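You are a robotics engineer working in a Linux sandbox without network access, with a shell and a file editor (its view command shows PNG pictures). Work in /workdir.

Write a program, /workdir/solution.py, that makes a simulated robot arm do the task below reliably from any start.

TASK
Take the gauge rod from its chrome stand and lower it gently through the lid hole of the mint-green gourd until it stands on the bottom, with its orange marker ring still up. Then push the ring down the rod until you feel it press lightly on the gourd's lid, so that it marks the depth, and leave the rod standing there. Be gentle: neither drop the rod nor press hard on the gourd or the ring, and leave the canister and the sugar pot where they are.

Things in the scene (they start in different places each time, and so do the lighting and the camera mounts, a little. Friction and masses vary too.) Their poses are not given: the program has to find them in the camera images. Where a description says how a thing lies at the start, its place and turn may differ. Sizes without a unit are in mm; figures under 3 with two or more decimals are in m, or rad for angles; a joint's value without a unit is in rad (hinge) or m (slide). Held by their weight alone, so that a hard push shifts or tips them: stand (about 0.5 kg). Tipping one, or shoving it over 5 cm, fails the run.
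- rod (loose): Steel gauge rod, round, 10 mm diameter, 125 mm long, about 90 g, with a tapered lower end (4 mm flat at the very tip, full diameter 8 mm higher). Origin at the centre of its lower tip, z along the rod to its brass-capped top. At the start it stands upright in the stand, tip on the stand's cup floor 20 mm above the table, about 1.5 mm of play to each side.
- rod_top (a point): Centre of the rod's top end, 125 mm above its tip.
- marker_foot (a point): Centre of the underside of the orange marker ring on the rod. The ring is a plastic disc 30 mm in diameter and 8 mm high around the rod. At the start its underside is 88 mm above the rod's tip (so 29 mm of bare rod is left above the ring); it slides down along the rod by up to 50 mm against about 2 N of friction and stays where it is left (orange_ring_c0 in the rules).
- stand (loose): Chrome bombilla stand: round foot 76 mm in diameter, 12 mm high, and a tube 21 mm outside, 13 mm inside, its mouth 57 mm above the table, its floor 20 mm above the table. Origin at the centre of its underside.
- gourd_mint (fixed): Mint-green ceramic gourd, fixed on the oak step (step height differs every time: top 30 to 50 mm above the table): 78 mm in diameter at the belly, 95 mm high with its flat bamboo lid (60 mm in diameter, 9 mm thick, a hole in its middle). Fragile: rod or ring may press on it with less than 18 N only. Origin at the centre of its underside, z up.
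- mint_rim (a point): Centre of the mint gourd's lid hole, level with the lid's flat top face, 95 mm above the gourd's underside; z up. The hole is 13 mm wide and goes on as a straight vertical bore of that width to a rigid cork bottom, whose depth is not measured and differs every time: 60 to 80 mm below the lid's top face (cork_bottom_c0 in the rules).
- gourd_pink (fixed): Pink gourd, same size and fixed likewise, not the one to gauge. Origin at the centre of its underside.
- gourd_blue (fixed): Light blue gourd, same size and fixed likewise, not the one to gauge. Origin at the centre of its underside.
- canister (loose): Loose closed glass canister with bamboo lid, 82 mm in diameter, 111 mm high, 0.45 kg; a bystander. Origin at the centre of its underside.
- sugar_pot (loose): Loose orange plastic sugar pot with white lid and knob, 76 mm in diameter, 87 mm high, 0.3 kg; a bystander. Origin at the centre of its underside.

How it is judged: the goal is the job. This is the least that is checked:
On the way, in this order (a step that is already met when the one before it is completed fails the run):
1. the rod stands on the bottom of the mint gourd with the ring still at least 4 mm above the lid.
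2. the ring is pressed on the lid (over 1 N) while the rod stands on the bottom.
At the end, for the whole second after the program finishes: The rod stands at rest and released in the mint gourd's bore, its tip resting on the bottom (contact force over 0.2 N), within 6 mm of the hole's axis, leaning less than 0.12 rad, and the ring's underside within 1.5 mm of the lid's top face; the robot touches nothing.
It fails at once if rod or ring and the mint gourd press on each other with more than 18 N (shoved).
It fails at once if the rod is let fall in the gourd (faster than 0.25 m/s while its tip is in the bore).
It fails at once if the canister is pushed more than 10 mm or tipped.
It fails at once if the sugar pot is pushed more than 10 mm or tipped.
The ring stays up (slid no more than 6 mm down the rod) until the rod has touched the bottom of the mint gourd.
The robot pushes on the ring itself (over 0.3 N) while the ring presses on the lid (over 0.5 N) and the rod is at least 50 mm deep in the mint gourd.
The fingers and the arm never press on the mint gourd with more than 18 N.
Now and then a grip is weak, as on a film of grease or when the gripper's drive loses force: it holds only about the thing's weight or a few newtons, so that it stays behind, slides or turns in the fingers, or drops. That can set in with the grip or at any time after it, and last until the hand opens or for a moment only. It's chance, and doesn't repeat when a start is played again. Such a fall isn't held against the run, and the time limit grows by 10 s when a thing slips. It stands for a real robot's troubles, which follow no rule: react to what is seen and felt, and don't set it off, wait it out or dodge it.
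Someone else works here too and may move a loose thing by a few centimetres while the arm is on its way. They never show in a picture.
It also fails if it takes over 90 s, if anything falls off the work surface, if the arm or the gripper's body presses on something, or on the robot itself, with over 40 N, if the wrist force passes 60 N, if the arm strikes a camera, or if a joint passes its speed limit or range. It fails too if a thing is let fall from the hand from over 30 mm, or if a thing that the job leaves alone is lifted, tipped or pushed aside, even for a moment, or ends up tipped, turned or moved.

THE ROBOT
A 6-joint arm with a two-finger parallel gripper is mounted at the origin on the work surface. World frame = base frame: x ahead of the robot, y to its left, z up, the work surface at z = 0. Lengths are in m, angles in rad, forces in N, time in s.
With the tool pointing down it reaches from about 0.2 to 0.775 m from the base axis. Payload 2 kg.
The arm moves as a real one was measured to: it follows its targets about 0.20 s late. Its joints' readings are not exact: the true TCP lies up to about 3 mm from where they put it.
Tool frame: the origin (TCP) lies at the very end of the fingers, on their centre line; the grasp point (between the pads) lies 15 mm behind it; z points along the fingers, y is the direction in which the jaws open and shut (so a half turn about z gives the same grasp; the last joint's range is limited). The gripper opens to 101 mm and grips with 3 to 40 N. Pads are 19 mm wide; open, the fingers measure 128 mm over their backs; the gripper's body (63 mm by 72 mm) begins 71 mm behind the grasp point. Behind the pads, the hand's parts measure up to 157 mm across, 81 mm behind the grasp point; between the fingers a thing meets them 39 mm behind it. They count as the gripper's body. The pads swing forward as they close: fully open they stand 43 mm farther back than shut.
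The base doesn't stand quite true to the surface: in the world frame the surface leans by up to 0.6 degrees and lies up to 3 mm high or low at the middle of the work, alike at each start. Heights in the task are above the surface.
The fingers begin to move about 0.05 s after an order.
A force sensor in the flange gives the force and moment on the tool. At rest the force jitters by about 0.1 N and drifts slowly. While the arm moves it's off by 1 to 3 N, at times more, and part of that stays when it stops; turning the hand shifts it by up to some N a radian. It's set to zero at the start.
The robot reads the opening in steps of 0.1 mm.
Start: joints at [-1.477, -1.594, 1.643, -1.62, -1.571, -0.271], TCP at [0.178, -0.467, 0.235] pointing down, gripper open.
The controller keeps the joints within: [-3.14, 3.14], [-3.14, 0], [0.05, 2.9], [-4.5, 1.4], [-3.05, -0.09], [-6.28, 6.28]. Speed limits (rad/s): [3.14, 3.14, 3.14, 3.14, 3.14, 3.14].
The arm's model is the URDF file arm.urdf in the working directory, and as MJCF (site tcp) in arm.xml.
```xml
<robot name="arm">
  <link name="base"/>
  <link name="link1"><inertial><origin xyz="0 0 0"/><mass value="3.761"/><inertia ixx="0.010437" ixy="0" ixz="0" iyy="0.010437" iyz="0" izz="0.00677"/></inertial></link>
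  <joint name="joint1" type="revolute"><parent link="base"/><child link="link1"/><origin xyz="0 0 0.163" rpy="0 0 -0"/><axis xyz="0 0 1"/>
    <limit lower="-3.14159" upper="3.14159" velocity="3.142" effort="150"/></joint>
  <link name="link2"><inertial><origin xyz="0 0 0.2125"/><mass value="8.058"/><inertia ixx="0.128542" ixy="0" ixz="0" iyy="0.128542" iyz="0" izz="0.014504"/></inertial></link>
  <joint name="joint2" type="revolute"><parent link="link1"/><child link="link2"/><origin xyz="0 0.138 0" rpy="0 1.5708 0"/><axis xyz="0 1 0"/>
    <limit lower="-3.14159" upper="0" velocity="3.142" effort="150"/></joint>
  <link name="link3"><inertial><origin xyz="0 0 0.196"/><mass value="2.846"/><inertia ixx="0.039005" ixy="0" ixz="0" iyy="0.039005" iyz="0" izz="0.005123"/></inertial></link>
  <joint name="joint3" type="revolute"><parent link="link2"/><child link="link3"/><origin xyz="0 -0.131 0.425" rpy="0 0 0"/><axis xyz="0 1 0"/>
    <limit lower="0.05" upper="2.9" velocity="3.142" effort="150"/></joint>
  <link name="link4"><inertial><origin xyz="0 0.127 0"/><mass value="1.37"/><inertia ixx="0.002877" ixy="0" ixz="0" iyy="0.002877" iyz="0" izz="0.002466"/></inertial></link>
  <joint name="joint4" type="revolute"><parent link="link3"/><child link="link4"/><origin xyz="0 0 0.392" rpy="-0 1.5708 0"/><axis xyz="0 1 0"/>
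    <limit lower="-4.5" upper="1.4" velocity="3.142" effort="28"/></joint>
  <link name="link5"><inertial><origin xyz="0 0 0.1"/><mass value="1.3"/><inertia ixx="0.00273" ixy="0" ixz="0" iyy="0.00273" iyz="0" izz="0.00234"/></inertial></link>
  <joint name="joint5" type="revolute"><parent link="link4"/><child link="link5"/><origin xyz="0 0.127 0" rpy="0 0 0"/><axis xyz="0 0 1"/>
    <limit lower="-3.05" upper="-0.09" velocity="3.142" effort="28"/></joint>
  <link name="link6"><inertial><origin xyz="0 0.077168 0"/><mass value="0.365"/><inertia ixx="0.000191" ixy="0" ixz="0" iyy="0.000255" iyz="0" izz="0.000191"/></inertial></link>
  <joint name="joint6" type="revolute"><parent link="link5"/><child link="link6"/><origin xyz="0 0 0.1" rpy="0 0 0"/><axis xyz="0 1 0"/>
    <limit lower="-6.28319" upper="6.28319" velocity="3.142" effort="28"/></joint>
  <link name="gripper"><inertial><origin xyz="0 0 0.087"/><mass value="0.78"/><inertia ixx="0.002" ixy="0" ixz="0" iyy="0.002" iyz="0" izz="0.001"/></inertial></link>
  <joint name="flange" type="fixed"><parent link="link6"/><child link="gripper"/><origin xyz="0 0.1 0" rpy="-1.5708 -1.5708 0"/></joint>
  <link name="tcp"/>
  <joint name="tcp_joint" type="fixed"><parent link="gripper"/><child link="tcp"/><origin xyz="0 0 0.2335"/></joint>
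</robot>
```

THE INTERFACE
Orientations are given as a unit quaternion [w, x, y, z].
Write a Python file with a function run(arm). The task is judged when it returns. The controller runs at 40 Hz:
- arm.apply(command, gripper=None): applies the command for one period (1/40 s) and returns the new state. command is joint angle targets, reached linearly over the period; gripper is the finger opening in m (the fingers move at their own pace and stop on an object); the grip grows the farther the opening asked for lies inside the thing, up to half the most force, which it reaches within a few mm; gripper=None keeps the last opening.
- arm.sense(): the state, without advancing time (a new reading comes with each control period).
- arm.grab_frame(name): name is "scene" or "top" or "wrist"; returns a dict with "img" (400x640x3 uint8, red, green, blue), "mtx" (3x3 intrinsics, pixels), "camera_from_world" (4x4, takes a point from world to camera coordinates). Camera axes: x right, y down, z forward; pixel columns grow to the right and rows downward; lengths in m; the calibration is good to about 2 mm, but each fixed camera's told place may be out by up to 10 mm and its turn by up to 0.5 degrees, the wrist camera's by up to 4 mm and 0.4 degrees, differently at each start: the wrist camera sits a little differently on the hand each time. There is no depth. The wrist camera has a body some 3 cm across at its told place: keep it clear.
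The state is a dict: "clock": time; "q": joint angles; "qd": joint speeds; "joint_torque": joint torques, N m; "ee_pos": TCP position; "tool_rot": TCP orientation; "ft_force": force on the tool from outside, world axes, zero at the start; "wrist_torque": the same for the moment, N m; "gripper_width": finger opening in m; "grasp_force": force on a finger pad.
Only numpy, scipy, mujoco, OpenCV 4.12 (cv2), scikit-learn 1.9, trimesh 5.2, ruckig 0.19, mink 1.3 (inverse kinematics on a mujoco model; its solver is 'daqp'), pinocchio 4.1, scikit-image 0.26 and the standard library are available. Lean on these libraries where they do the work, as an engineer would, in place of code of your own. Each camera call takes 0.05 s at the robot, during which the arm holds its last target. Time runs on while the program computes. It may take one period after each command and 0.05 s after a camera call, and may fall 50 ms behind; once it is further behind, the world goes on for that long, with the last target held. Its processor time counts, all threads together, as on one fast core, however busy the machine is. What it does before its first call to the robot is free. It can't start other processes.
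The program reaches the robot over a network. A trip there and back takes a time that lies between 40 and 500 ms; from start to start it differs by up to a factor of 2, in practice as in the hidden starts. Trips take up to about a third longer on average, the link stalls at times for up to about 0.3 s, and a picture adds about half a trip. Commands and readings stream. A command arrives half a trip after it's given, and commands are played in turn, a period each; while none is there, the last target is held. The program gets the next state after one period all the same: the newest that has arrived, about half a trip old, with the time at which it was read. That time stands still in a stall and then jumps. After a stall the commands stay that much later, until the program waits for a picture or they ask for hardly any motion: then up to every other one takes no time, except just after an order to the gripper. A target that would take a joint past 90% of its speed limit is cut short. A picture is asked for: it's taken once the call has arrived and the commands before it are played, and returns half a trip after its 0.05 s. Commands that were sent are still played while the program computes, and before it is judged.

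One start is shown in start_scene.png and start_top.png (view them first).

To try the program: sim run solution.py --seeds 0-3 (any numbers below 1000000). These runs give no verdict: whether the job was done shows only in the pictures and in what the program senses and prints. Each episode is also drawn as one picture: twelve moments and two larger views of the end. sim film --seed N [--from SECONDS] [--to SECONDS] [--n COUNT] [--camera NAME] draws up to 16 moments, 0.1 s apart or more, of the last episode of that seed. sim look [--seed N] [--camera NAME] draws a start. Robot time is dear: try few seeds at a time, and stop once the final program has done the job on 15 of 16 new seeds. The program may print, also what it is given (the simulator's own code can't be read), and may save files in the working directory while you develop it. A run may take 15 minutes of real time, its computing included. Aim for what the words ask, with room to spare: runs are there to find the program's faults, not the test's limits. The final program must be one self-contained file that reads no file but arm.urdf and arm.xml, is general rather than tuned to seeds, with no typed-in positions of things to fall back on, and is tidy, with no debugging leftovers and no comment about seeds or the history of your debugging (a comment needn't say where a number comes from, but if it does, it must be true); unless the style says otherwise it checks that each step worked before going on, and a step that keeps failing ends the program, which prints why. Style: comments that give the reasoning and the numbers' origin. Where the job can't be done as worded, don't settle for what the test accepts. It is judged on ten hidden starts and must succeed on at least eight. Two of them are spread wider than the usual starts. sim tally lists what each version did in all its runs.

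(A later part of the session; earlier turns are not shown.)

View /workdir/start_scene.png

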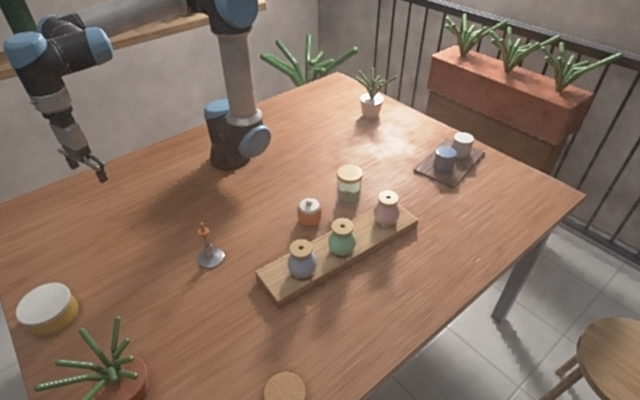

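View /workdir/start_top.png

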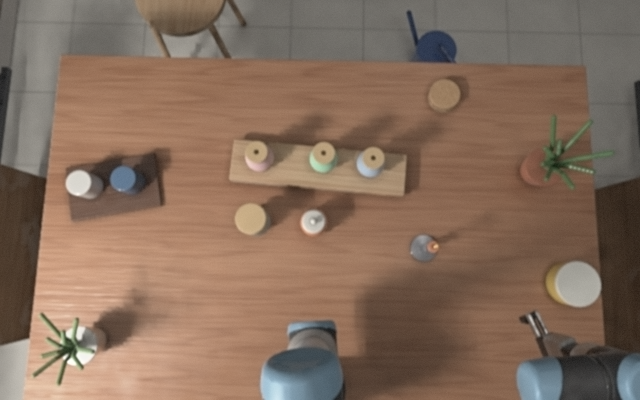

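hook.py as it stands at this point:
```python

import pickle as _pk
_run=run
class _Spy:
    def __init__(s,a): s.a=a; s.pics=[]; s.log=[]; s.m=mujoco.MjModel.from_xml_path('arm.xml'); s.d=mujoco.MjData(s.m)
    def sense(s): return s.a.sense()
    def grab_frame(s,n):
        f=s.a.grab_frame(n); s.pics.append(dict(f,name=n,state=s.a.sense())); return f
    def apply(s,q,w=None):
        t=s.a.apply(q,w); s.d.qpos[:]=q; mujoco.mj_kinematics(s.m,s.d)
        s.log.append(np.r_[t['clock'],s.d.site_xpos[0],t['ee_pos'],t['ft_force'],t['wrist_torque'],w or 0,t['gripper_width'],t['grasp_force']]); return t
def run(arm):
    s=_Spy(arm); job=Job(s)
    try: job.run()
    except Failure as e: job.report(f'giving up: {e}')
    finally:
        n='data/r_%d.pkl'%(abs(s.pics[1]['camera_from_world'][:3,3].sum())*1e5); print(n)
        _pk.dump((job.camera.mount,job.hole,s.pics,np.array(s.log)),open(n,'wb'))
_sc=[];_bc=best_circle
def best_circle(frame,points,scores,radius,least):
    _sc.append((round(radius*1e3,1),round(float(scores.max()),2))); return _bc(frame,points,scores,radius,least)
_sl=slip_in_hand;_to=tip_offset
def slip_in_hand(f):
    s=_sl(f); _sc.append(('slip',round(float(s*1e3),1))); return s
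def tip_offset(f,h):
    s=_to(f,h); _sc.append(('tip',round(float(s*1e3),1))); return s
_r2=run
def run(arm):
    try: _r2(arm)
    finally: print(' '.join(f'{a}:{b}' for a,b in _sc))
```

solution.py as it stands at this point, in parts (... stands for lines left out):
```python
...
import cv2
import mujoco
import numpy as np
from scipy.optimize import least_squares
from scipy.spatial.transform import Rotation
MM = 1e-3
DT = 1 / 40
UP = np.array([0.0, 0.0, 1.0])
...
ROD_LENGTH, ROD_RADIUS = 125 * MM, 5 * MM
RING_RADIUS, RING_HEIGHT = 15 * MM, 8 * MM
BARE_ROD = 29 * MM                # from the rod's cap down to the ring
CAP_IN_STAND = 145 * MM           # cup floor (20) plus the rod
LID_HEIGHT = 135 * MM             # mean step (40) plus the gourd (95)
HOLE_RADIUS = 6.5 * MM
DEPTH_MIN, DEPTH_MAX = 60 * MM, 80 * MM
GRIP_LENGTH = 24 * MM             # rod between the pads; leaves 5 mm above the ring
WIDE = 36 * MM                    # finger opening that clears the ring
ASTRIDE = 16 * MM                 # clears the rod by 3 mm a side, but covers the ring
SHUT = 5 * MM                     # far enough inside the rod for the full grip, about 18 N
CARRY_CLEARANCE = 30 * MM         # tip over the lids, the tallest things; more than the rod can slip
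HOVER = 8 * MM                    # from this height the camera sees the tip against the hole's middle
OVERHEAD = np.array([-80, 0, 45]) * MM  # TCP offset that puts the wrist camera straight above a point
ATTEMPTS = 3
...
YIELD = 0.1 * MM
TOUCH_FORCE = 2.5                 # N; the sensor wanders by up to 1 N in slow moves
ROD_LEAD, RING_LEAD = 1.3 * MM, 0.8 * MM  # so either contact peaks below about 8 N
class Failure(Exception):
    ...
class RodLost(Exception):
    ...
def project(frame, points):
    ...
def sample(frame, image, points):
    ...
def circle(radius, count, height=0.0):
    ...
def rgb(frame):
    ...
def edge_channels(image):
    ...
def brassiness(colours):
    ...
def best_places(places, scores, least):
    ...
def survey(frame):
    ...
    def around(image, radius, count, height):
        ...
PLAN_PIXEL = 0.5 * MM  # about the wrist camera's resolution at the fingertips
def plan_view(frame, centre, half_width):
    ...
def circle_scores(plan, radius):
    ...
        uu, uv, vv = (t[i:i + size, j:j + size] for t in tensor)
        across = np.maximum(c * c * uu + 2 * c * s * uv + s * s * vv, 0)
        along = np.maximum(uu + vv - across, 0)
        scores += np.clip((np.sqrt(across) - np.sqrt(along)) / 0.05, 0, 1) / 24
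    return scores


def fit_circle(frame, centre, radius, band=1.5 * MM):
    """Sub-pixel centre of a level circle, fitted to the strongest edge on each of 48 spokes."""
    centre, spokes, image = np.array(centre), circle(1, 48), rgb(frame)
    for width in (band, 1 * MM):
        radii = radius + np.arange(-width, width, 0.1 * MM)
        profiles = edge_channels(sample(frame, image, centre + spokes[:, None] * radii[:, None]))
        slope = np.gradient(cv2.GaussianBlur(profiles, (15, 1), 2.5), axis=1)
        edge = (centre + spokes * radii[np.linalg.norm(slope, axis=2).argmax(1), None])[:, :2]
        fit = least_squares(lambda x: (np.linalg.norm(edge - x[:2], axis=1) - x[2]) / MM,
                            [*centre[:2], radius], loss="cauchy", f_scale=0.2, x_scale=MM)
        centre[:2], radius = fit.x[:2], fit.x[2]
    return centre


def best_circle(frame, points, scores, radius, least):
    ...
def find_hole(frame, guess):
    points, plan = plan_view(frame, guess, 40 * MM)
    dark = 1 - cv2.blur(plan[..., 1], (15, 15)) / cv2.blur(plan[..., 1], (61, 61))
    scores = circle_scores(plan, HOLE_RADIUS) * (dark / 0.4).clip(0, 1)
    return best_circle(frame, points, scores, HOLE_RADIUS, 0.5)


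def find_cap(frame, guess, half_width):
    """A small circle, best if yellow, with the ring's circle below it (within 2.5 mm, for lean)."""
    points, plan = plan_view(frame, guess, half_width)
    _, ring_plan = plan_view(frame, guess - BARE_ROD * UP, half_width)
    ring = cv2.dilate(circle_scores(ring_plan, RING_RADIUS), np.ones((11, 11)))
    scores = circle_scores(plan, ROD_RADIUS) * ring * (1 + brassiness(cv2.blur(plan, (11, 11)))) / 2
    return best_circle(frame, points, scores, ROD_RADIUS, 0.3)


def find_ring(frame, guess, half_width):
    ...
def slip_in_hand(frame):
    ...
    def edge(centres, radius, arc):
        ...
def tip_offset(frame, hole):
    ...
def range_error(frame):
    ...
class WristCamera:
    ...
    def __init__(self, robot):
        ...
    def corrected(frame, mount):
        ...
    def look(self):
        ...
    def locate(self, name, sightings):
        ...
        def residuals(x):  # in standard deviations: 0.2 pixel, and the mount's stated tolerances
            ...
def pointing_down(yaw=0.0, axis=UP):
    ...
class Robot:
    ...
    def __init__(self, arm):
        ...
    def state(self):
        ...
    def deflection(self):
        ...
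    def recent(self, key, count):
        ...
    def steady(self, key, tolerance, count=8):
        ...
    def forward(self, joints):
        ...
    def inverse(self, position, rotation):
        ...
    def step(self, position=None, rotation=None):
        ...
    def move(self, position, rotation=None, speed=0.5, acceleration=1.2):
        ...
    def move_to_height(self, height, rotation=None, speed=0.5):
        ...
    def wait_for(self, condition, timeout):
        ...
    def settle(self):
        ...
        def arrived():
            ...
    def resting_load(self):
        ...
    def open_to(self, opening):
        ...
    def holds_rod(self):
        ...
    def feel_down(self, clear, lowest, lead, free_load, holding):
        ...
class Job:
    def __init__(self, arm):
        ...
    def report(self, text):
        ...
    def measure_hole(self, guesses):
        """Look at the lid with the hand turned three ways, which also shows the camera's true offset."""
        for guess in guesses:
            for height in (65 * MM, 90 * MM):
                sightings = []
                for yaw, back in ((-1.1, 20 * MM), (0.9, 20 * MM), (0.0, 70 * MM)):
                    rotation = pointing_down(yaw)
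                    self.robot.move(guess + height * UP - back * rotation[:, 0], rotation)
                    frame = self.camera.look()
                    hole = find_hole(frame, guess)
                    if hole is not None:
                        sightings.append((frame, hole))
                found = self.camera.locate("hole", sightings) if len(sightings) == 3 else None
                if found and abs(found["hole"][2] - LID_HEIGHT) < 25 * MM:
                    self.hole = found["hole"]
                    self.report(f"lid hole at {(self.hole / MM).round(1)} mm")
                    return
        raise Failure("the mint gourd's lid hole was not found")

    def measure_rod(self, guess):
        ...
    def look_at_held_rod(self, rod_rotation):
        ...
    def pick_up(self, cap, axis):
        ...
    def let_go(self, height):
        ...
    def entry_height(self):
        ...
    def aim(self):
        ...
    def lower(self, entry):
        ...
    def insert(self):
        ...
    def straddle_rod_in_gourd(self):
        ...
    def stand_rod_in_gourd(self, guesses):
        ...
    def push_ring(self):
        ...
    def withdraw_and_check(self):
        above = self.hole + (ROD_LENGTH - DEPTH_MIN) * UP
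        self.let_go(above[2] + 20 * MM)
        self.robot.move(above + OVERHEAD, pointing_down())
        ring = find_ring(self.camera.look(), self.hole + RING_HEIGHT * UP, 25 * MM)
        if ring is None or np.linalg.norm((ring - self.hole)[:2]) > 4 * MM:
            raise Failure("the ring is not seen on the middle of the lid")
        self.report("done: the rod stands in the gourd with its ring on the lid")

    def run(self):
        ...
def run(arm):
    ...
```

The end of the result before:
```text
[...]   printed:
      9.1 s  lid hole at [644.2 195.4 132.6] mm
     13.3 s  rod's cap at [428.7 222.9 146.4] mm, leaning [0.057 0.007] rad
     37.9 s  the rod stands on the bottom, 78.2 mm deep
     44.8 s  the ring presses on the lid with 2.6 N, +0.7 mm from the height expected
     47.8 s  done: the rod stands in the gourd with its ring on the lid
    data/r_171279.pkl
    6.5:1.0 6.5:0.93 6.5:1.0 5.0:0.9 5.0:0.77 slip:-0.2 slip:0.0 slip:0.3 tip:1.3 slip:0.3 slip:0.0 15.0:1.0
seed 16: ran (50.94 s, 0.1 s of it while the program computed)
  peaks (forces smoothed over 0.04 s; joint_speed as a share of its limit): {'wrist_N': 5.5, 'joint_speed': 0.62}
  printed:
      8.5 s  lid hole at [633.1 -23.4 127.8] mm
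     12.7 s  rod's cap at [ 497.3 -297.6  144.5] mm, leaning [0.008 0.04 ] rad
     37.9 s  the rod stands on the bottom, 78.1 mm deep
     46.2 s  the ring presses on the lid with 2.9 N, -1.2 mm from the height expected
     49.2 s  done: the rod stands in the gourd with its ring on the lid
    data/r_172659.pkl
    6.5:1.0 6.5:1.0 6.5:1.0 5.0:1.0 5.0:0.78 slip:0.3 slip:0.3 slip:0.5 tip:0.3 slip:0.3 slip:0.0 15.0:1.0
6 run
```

```bash
cd /workdir; cat > t6.py <<'E'
from solution import *
import pickle,glob,types
np.set_printoptions(precision=2,suppress=True,linewidth=160)
rows=[]
for fn in sorted(glob.glob('data/r_*'))+sorted(glob.glob('old/r_*')):
  m,H,P,L=pickle.load(open(fn,'rb'))
  t=L[(L[:,14]>.015)&(L[:,14]<.017)&(L[:,15]>.5),6].min()-.008
  out=[]
  for mode in (0,1):
    c=WristCamera(types.SimpleNamespace(arm=types.SimpleNamespace(grab_frame=lambda n:P[0])))
    S=[];I=[]
    for p in P[2:5]:
      f=dict(p,told_pose=p['camera_from_world']); h=find_hole(f,H)
      if mode: h=fit_circle(f,h,.0292,.002)
      S.append((f,h)); u,v=project(f,h); 
      im=cv2.warpAffine(f['img'],np.array([[5,0,80-5*u],[0,5,80-5*v]]),(160,160),flags=cv2.INTER_CUBIC); cv2.circle(im,(80,80),52,(0,255,0)); I.append(im)
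    h=c.locate('hole',S)['hole']; out.append(np.r_[h[:2]-H[:2],h[2]-t]*1e3)
    if not mode: rows.append(np.vstack(I))
  f=WristCamera.corrected(dict(P[-1],told_pose=P[-1]['camera_from_world']),m)
  ring=find_ring(f,H+.008*UP,.02); pts,plan=plan_view(f,H+.05*UP,.012); cap=best_circle(f,pts,circle_scores(plan,.005)*(1+brassiness(cv2.blur(plan,(11,11)))),.005,0)
  print(fn,round((H[2]-t)*1e3,1),*out,round(c.range_error*1e3,1),'ring',(ring-H)[:2]*1e3,'cap-ring',(cap-ring)[:2]*1e3)
cv2.imwrite('m.png',np.hstack(rows)[:,:,::-1])
E
python t6.py
```

View /workdir/m.png

```text
data/r_167841.pkl 0.9 [0.   0.02 1.02] [ 0.05  0.4  -0.35] -0.8 ring [-1.78  1.12] cap-ring [-0.83 -0.23]
data/r_169017.pkl 0.8 [ 0.22  0.66 -2.76] [ 0.03  0.29 -3.45] -4.0 ring [-2.99 -0.31] cap-ring [0.19 0.17]
data/r_171279.pkl -0.6 [-0.    0.01 -0.47] [ 0.12  0.12 -1.66] -3.7 ring [-2.31  0.42] cap-ring [-0.71 -0.51]
data/r_172430.pkl -1.7 [ 0.03  0.1  -2.01] [ 0.16 -0.27  1.19] 1.8 ring [-2.04 -2.29] cap-ring [-0.05  0.46]
data/r_172659.pkl 1.2 [ 0.02 -0.02  1.11] [0.15 0.21 0.61] -2.1 ring [-2.64 -0.65] cap-ring [-0.11 -0.35]
data/r_173109.pkl 3.0 [-0.1 -0.2  0.3] [-0.14  0.01 -2.18] -2.3 ring [-2.45 -0.61] cap-ring [-0.95 -0.82]
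old/r_167287.pkl 0.4 [-0.01  0.03  0.32] [-0.11  0.25  0.54] -0.9 ring [-0.62 -1.89] cap-ring [-2.36 -1.35]
old/r_167979.pkl 0.3 [ 0.02 -0.04  0.72] [-0.08  0.2   0.96] -1.5 ring [1.   0.45] cap-ring [1.73 1.15]
old/r_168223.pkl 2.7 [ 0.08 -0.05  1.18] [0.12 0.41 0.46] 2.3 ring [-0.49 -0.89] cap-ring [-1.28 -1.09]
old/r_168531.pkl -1.8 [ 0.01 -0.   -0.65] [-0.03  0.35 -0.28] -3.9 ring [-2.57  0.93] cap-ring [-2.89 -0.01]
old/r_168713.pkl 0.8 [-0.    0.02  0.21] [-0.08  0.26  2.11] 0.2 ring [-1.44 -0.27] cap-ring [-1.71  0.12]
old/r_173002.pkl 0.7 [ 0.01 -0.    1.03] [ 0.07  0.54 -0.71] -1.9 ring [-1.16  0.66] cap-ring [-1.25 -0.28]
```

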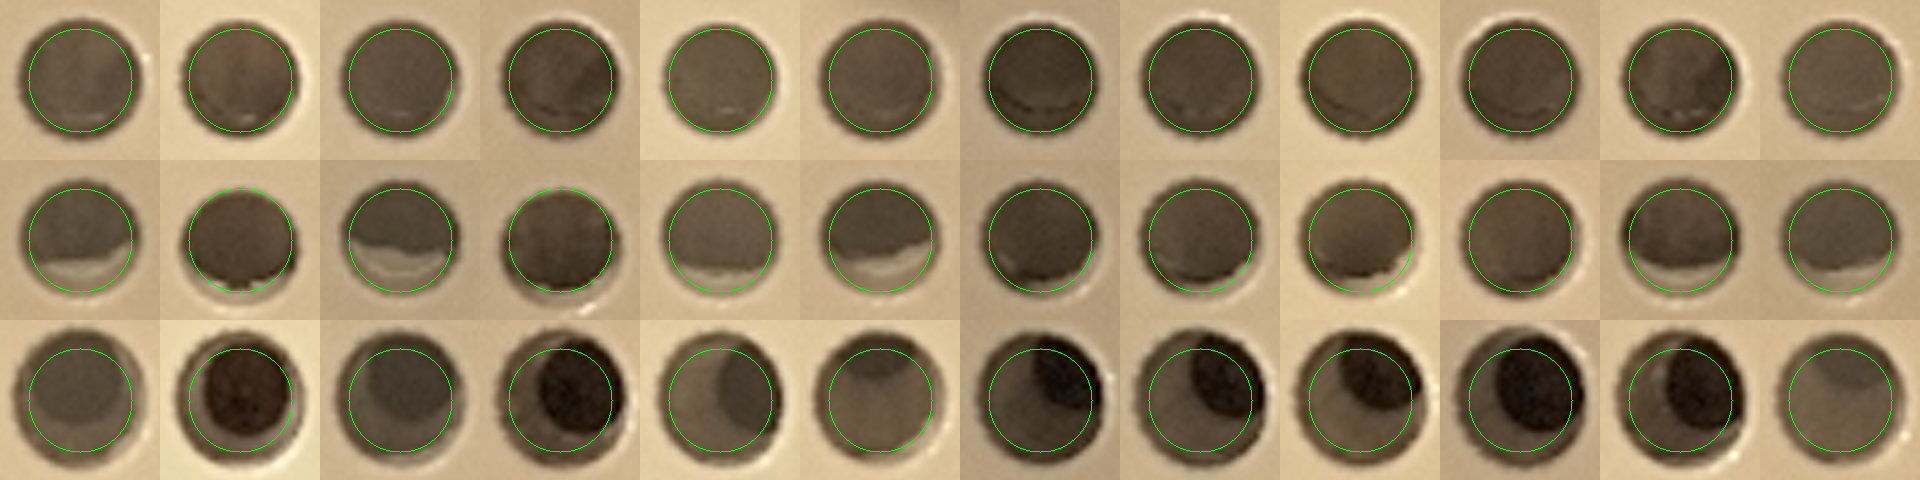

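```bash
cd /workdir; cat > t7.py <<'E'
from solution import *
import pickle,glob
np.set_printoptions(precision=3,suppress=True,linewidth=200)
for fn in sorted(glob.glob('data/r_*')):
  m,H,P,L=pickle.load(open(fn,'rb'))
  K=L[(L[:,14]>.015)&(L[:,14]<.017)]
  i=np.nonzero(np.abs(K[:,3]-H[2]-.012)<1e-5)[0]
  print(fn,K[i[0]:i[-1]+20:4,15]); j=K[:,15].argmax(); print('  ',K[j-30:j+40:3,15].round(2))
# covariance of view sets
f=P[4]; s=f['state'];T=np.eye(4);T[:3,:3]=Rotation.from_quat(s['tool_rot'],scalar_first=True).as_matrix();T[:3,3]=s['ee_pos'];CT=f['camera_from_world']@T
def cov(views):
  F=[]
  for yaw,x,y in views:
    R=pointing_down(yaw);T=np.eye(4);T[:3,:3]=R;T[:3,3]=.065*UP+R@[x*MM,y*MM,0];F.append(dict(mtx=f['mtx'],told_pose=CT@np.linalg.inv(T)))
  r=lambda x:np.concatenate([project(WristCamera.corrected(g,x[:6]),x[6:])/.3 for g in F]+[x[:2]/.0025,[x[2]/.0003],x[3:6]/.004])
  J=np.array([(r(e*1e-6)-r(e*0))/1e-6 for e in np.eye(9)]).T
  print(views,np.sqrt(np.diag(np.linalg.inv(J.T@J)))*1e3,[project(WristCamera.corrected(g,np.zeros(6)),np.zeros(3)).round() for g in F])
cov([(-1.1,-20,0),(.9,-20,0),(0,-70,0)])
cov([(-1.1,-20,0),(.9,-20,0),(0,-50,70),(0,-50,-70)])
cov([(-1.1,-30,70),(.9,-30,-70),(0,-30,70),(0,-30,-70)])
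cov([(-1.1,-40,0),(.9,-40,0),(0,-80,0),(0,0,0)])
E
python t7.py
```

```text
data/r_167841.pkl [0.968 0.965 0.958 0.953 0.947 0.945 0.943 0.943 0.943 0.943 0.942 0.942 0.942 0.942 0.946]
   [2.5  2.51 2.51 2.52 2.52 2.52 2.52 2.52 2.52 2.52 2.52 2.52 2.44 1.9  0.  ]
data/r_169017.pkl [0.    0.    0.    0.    0.    0.    0.    0.    0.    0.    0.    0.96  0.952 0.952 0.948 0.944 0.943 0.942 0.942 0.942 0.942 0.942 0.942 0.946 0.944]
   [0.94 0.99 1.26 1.51 1.65 1.95 2.13 1.91 2.05 2.23 2.37 2.   2.06 2.09 2.1  2.11 2.11 2.11 2.12 2.12 2.12 2.12 2.12 2.12]
data/r_171279.pkl [0.969 0.964 0.959 0.951 0.947 0.945 0.944 0.944 0.944 0.944 0.944 0.943 0.943 0.947 0.946 0.945 0.945 0.946 0.946 0.945 0.945 0.946 0.946 0.946 0.946 0.946 0.947 0.946 0.946 0.947 0.947 0.947 0.946
 0.947 0.947 0.947 0.946 0.947 1.21  1.444 1.702 1.957 2.143 1.884 2.058 2.171 2.268 2.289 2.3   2.304 2.305 2.305 2.305 2.306 2.305 2.305 2.305 1.423 0.   ]
   [2.17 2.26 2.28 2.29 2.3  2.3  2.3  2.3  2.31 2.3  2.31 2.31 2.31 2.31 2.31 2.3  1.42 0.27]
data/r_172430.pkl [0.988 0.996 1.002 1.003 1.002 1.002 1.001 1.001 1.002 1.001 1.001 1.001 1.001 1.005 1.007]
   [1.02 1.03 1.06 1.37 1.51 1.51 2.07 1.7  1.9  2.05 2.23 1.9  1.96 2.   2.02 2.03 2.04 2.04 2.04 2.04 2.04 2.04 2.04 2.04]
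data/r_172659.pkl [0.967 0.967 0.961 0.953 0.951 0.946 0.945 0.945 0.945 0.945 0.945 0.945 0.944 0.948 0.948]
   [1.11 1.28 1.28 1.28 1.28 2.13 2.19 2.29 2.36 2.55 2.76 2.22 2.3  2.36 2.39 2.4  2.4  2.4  2.41 2.41 2.41 2.41 2.41 2.41]
data/r_173109.pkl [0.    0.    0.    0.948 0.949 0.945 0.943 0.943 0.942 0.942 0.942 0.942 0.942 0.946 0.946]
   [0.95 0.95 0.95 1.02 1.23 1.48 1.8  2.01 2.23 2.39 2.51 2.11 2.22 2.26 2.28 2.29 2.3  2.3  2.31 2.31 2.31 2.31 2.31 2.31]
[(-1.1, -20, 0), (0.9, -20, 0), (0, -70, 0)] [0.914 0.978 0.3   3.709 3.611 3.101 0.149 0.149 1.159] [array([298., 151.]), array([298., 151.]), array([297.,  62.])]
[(-1.1, -20, 0), (0.9, -20, 0), (0, -50, 70), (0, -50, -70)] [0.899 0.976 0.3   3.647 3.484 1.651 0.14  0.144 0.576] [array([298., 151.]), array([298., 151.]), array([174.,  99.]), array([421.,  99.])]
[(-1.1, -30, 70), (0.9, -30, -70), (0, -30, 70), (0, -30, -70)] [0.985 0.985 0.3   3.7   3.641 1.589 0.191 0.17  0.601] [array([178., 134.]), array([418., 134.]), array([178., 134.]), array([418., 134.])]
[(-1.1, -40, 0), (0.9, -40, 0), (0, -80, 0), (0, 0, 0)] [0.906 0.949 0.3   3.678 3.566 2.666 0.135 0.134 0.843] [array([298., 117.]), array([298., 117.]), array([297.,  42.]), array([299., 182.])]
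```

```bash
cd /workdir; python - <<'E'
s=open('solution.py').read()
i=s.index("def fit_circle"); j=s.index("def find_cap")
s=s[:i]+'''def strongest_edge(slopes):
    return np.linalg.norm(slopes, axis=2).argmax(1)


def outermost_rim(slopes):
    """The last brightening on each spoke: a sunlit bore wall makes stronger edges farther in."""
    rise = slopes[..., 0]
    peaks = (rise == cv2.dilate(rise, np.ones((1, 5)))) & (rise > 0.15 * np.median(rise.max(1)))
    return (peaks * np.arange(rise.shape[1])).argmax(1)


def fit_circle(frame, centre, radius, band=1.5 * MM, pick_edge=strongest_edge):
    """Sub-pixel centre of a level circle, fitted to one edge point on each of 48 spokes."""
    centre, spokes, image = np.array(centre), circle(1, 48), rgb(frame)
    for width in (band, 1 * MM):
        radii = radius + np.arange(-width, width, 0.1 * MM)
        profiles = edge_channels(sample(frame, image, centre + spokes[:, None] * radii[:, None]))
        slopes = np.gradient(cv2.GaussianBlur(profiles, (15, 1), 2.5), axis=1)
        edge = (centre + spokes * radii[pick_edge(slopes), None])[:, :2]
        fit = least_squares(lambda x: (np.linalg.norm(edge - x[:2], axis=1) - x[2]) / MM,
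                            [*centre[:2], radius], loss="cauchy", f_scale=0.2, x_scale=MM)
        centre[:2], radius = fit.x[:2], fit.x[2]
    return centre


def best_circle(frame, points, scores, radius, least, pick_edge=strongest_edge):
    index = np.unravel_index(scores.argmax(), scores.shape)
    return fit_circle(frame, points[index], radius, pick_edge=pick_edge) if scores[index] > least else None


# The find_ functions give a point at the height of their guess, or None.

def find_hole(frame, guess):
    points, plan = plan_view(frame, guess, 40 * MM)
    dark = 1 - cv2.blur(plan[..., 1], (15, 15)) / cv2.blur(plan[..., 1], (61, 61))
    radius = HOLE_RADIUS + 0.4 * MM  # the rim is chamfered
    scores = circle_scores(plan, radius) * (dark / 0.3).clip(0, 1)
    return best_circle(frame, points, scores, radius, 0.5, outermost_rim)


'''+s[j:]
s=s.replace('''        """Look at the lid with the hand turned three ways, which also shows the camera's true offset."""''','''        """Two views with the hand turned show the camera's true offset; two far apart give the height."""
        views = ((-1.1, [-20, 0, 0]), (0.9, [-20, 0, 0]), (0.0, [-50, -65, 0]), (0.0, [-50, 65, 0]))  # yaw, mm in tool axes''')
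s=s.replace("for yaw, back in ((-1.1, 20 * MM), (0.9, 20 * MM), (0.0, 70 * MM)):","for yaw, offset in views:").replace("guess + height * UP - back * rotation[:, 0]","guess + height * UP + rotation @ offset * MM").replace("len(sightings) == 3","len(sightings) == len(views)")
s=s.replace("(ring - self.hole)[:2]) > 4 * MM","(ring - self.hole)[:2]) > 6 * MM")
open('solution.py','w').write(s)
h=open('hook.py').read().replace("radius,least)","radius,least,*a)");open('hook.py','w').write(h)
E
sed -i 's/(80,80),52/(80,80),60/' t6.py; python t6.py
```

View /workdir/m.png

```text
data/r_167841.pkl 0.9 [-0.    0.02  1.  ] [ 0.09  0.38 -0.33] -0.8 ring [-1.78  1.12] cap-ring [-0.83 -0.23]
data/r_169017.pkl 0.8 [ 0.   -0.01  0.71] [ 0.06  0.26 -3.73] -4.0 ring [-2.99 -0.31] cap-ring [0.19 0.17]
data/r_171279.pkl -0.6 [-0.    0.   -0.66] [ 0.12  0.13 -1.58] -3.7 ring [-2.31  0.42] cap-ring [-0.71 -0.51]
data/r_172430.pkl -1.7 [-0.1  -0.73  1.25] [ 0.16 -0.27  1.08] 1.8 ring [-2.04 -2.29] cap-ring [-0.05  0.46]
data/r_172659.pkl 1.2 [ 0.01 -0.03  1.09] [0.16 0.18 1.24] -2.1 ring [-2.64 -0.65] cap-ring [-0.11 -0.35]
data/r_173109.pkl 3.0 [-0.1  -0.19  0.43] [-0.13  0.04 -2.12] -2.3 ring [-2.45 -0.61] cap-ring [-0.95 -0.82]
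old/r_167287.pkl 0.4 [ 0.03 -0.02  0.42] [-0.1   0.24  0.56] -0.9 ring [-0.62 -1.89] cap-ring [-2.36 -1.35]
old/r_167979.pkl 0.3 [ 0.08 -0.06  0.74] [-0.06  0.19  0.92] -1.5 ring [1.   0.45] cap-ring [1.73 1.15]
old/r_168223.pkl 2.7 [ 0.08 -0.05  1.2 ] [0.12 0.38 0.57] 2.3 ring [-0.49 -0.89] cap-ring [-1.28 -1.09]
old/r_168531.pkl -1.8 [ 0.06 -0.03 -0.49] [-0.03  0.27  0.21] -3.9 ring [-2.57  0.93] cap-ring [-2.89 -0.01]
old/r_168713.pkl 0.8 [-0.    0.03  0.21] [-0.08  0.27  1.78] 0.2 ring [-1.44 -0.27] cap-ring [-1.71  0.12]
old/r_173002.pkl 0.7 [-0.   -0.02  1.05] [ 0.06  0.53 -0.75] -1.9 ring [-1.16  0.66] cap-ring [-1.25 -0.28]
```

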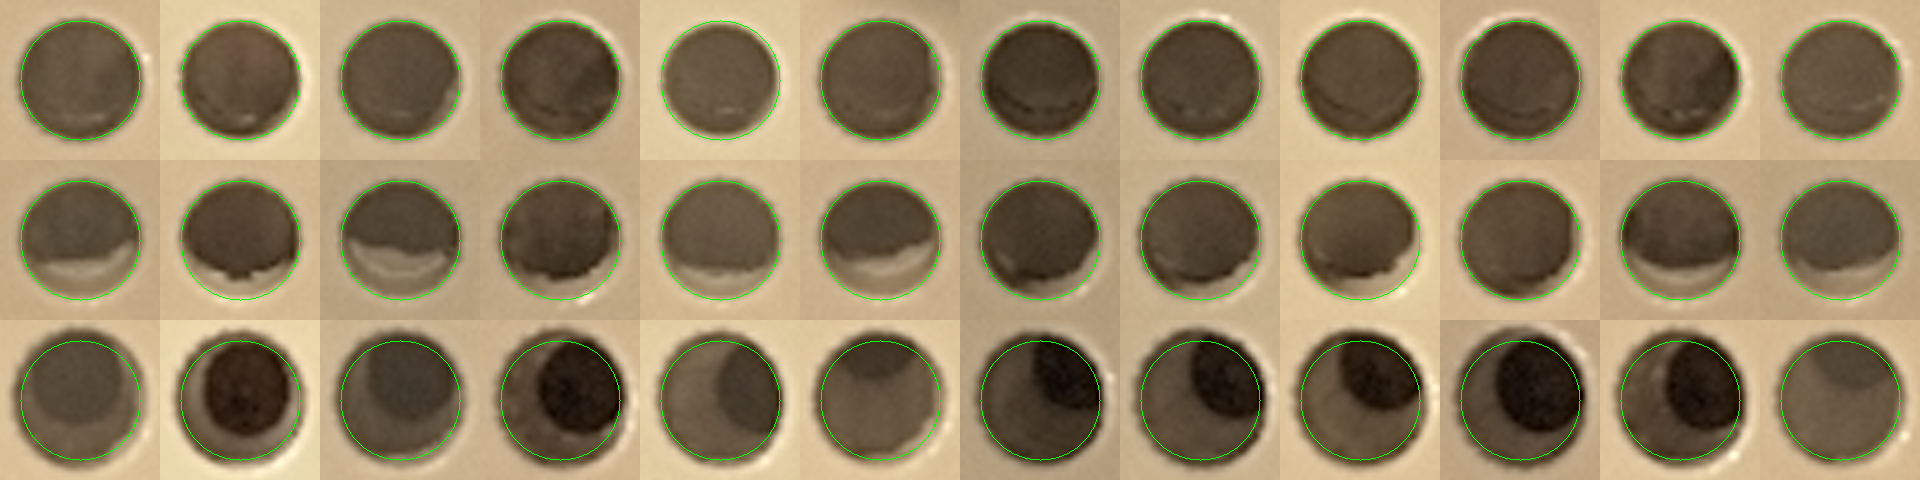

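```bash
cd /workdir; mv data/r_* old/; cat > tamp.py <<'E'

def _w(self):
    r=self.robot
    self.let_go(self.hole[2]+75*MM); r.opening=3*MM
    r.move(r.position+[-1.5*MM,0,0]); r.move_to_height(self.hole[2]+ROD_LENGTH-self.depth+3*MM,speed=.05); r.settle()
    while r.state['grasp_force']<0.03:
        r.step(np.r_[r.position[:2],min(r.position[2],max(r.position[2]-0.1*MM,r.state['ee_pos'][2]-0.45*MM))])
        if r.state['grasp_force']>=0.03: z0=r.state['ee_pos'][2]
    self.report('touch')
    for k in range(2):
        r.move_to_height(z0+0.15*MM); r.wait_for(lambda:False,0.8); out=[]
        for i in range(220):
            r.step(r.position-0.2*MM*DT*UP); out.append(r.state['grasp_force'])
        print(np.round(out[::4],2)); print(np.round(np.diff(out[::8]),2))
    r.move_to_height(z0+.02)
Job.withdraw_and_check=_w
_l=Job.lower
def _l2(self,e):
    self.depth=_l(self,e); return self.depth
Job.lower=_l2
E
cat solution.py hook.py tamp.py > dev.py; sim run dev.py --seeds 11,4 | grep -v drawn
```

```text
seed 11: ran (66.03 s, 0.15 s of it while the program computed)
  peaks (forces smoothed over 0.04 s; joint_speed as a share of its limit): {'wrist_N': 5.97, 'joint_speed': 0.62}
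  printed:
      9.9 s  lid hole at [ 606.1 -157.8  136.5] mm
     14.1 s  rod's cap at [431.6  -5.4 147.7] mm, leaning [-0.021 -0.015] rad
     37.9 s  the rod stands on the bottom, 77.6 mm deep
     45.5 s  the ring presses on the lid with 2.6 N, -0.7 mm from the height expected
     51.1 s  touch
    [0.   0.   0.   0.   0.   0.   0.   0.   0.   0.   0.02 0.04 0.07 0.1
     0.13 0.13 0.13 0.23 0.24 0.29 0.34 0.43 0.48 0.53 0.59 0.64 0.69 0.72
     0.78 0.83 0.9  0.95 1.02 1.08 1.14 1.19 1.24 1.31 1.34 1.37 1.39 1.43
     1.46 1.49 1.52 1.56 1.59 1.61 1.65 1.69 1.71 1.74 1.78 1.81 1.84]
    [0.   0.   0.   0.   0.02 0.05 0.06 0.   0.11 0.1  0.14 0.1  0.11 0.08
     0.13 0.11 0.12 0.1  0.1  0.06 0.06 0.06 0.07 0.06 0.06 0.06 0.06]
    [0.   0.   0.   0.   0.   0.   0.   0.   0.   0.   0.01 0.03 0.04 0.07
     0.1  0.12 0.15 0.17 0.2  0.22 0.25 0.28 0.3  0.33 0.36 0.39 0.42 0.45
     0.48 0.51 0.54 0.57 0.6  0.64 0.68 0.72 0.77 0.82 0.88 0.92 0.98 1.04
     1.08 1.13 1.19 1.24 1.28 1.35 1.4  1.45 1.45 1.58 1.6  1.64 1.73]
    [0.   0.   0.   0.   0.01 0.03 0.05 0.05 0.05 0.05 0.05 0.06 0.06 0.06
     0.06 0.06 0.08 0.09 0.1  0.1  0.1  0.12 0.09 0.12 0.06 0.15 0.13]
    data/r_172430.pkl
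    6.9:1.0 6.9:1.0 6.9:1.0 6.9:1.0 5.0:0.96 5.0:0.72 slip:0.8 slip:0.8 slip:1.0 tip:-0.2 slip:0.8 slip:0.8
seed 4: ran (68.34 s, 0.14 s of it while the program computed)
  peaks (forces smoothed over 0.04 s; joint_speed as a share of its limit): {'wrist_N': 5.56, 'joint_speed': 0.62}
  printed:
     11.5 s  lid hole at [678.3 -68.3 143.9] mm
     15.9 s  rod's cap at [521.   80.4 146. ] mm, leaning [0.014 0.038] rad
     37.8 s  the rod stands on the bottom, 62.4 mm deep
     48.3 s  the ring presses on the lid with 2.9 N, -0.3 mm from the height expected
     53.3 s  touch
    [0.   0.   0.   0.   0.   0.   0.   0.   0.   0.   0.   0.   0.01 0.03
     0.06 0.07 0.11 0.14 0.16 0.18 0.2  0.25 0.27 0.28 0.31 0.34 0.37 0.42
     0.45 0.47 0.51 0.54 0.57 0.59 0.63 0.66 0.69 0.72 0.77 0.82 0.84 0.91
     0.95 1.01 1.06 1.1  1.16 1.21 1.26 1.3  1.38 1.42 1.49 1.54 1.58]
    [0.   0.   0.   0.   0.   0.01 0.04 0.05 0.05 0.03 0.07 0.05 0.06 0.07
     0.06 0.06 0.06 0.06 0.08 0.07 0.11 0.1  0.11 0.1  0.12 0.11 0.09]
    [0.   0.   0.   0.   0.   0.   0.   0.   0.   0.   0.   0.   0.01 0.03
     0.05 0.07 0.1  0.13 0.16 0.19 0.22 0.24 0.27 0.29 0.33 0.37 0.38 0.42
     0.45 0.48 0.5  0.52 0.57 0.6  0.62 0.66 0.7  0.73 0.77 0.82 0.86 0.9
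     0.96 1.01 1.06 1.11 1.16 1.21 1.26 1.33 1.37 1.44 1.48 1.55 1.59]
    [0.   0.   0.   0.   0.   0.01 0.04 0.05 0.06 0.06 0.05 0.06 0.06 0.07
     0.05 0.06 0.06 0.07 0.07 0.09 0.1  0.1  0.1  0.1  0.11 0.11 0.11]
    data/r_170778.pkl
    6.9:1.0 6.9:1.0 6.9:1.0 6.9:1.0 5.0:0.93 5.0:0.73 slip:0.0 slip:0.0 slip:0.3 tip:-0.5 slip:0.3 slip:0.0
2 run
```

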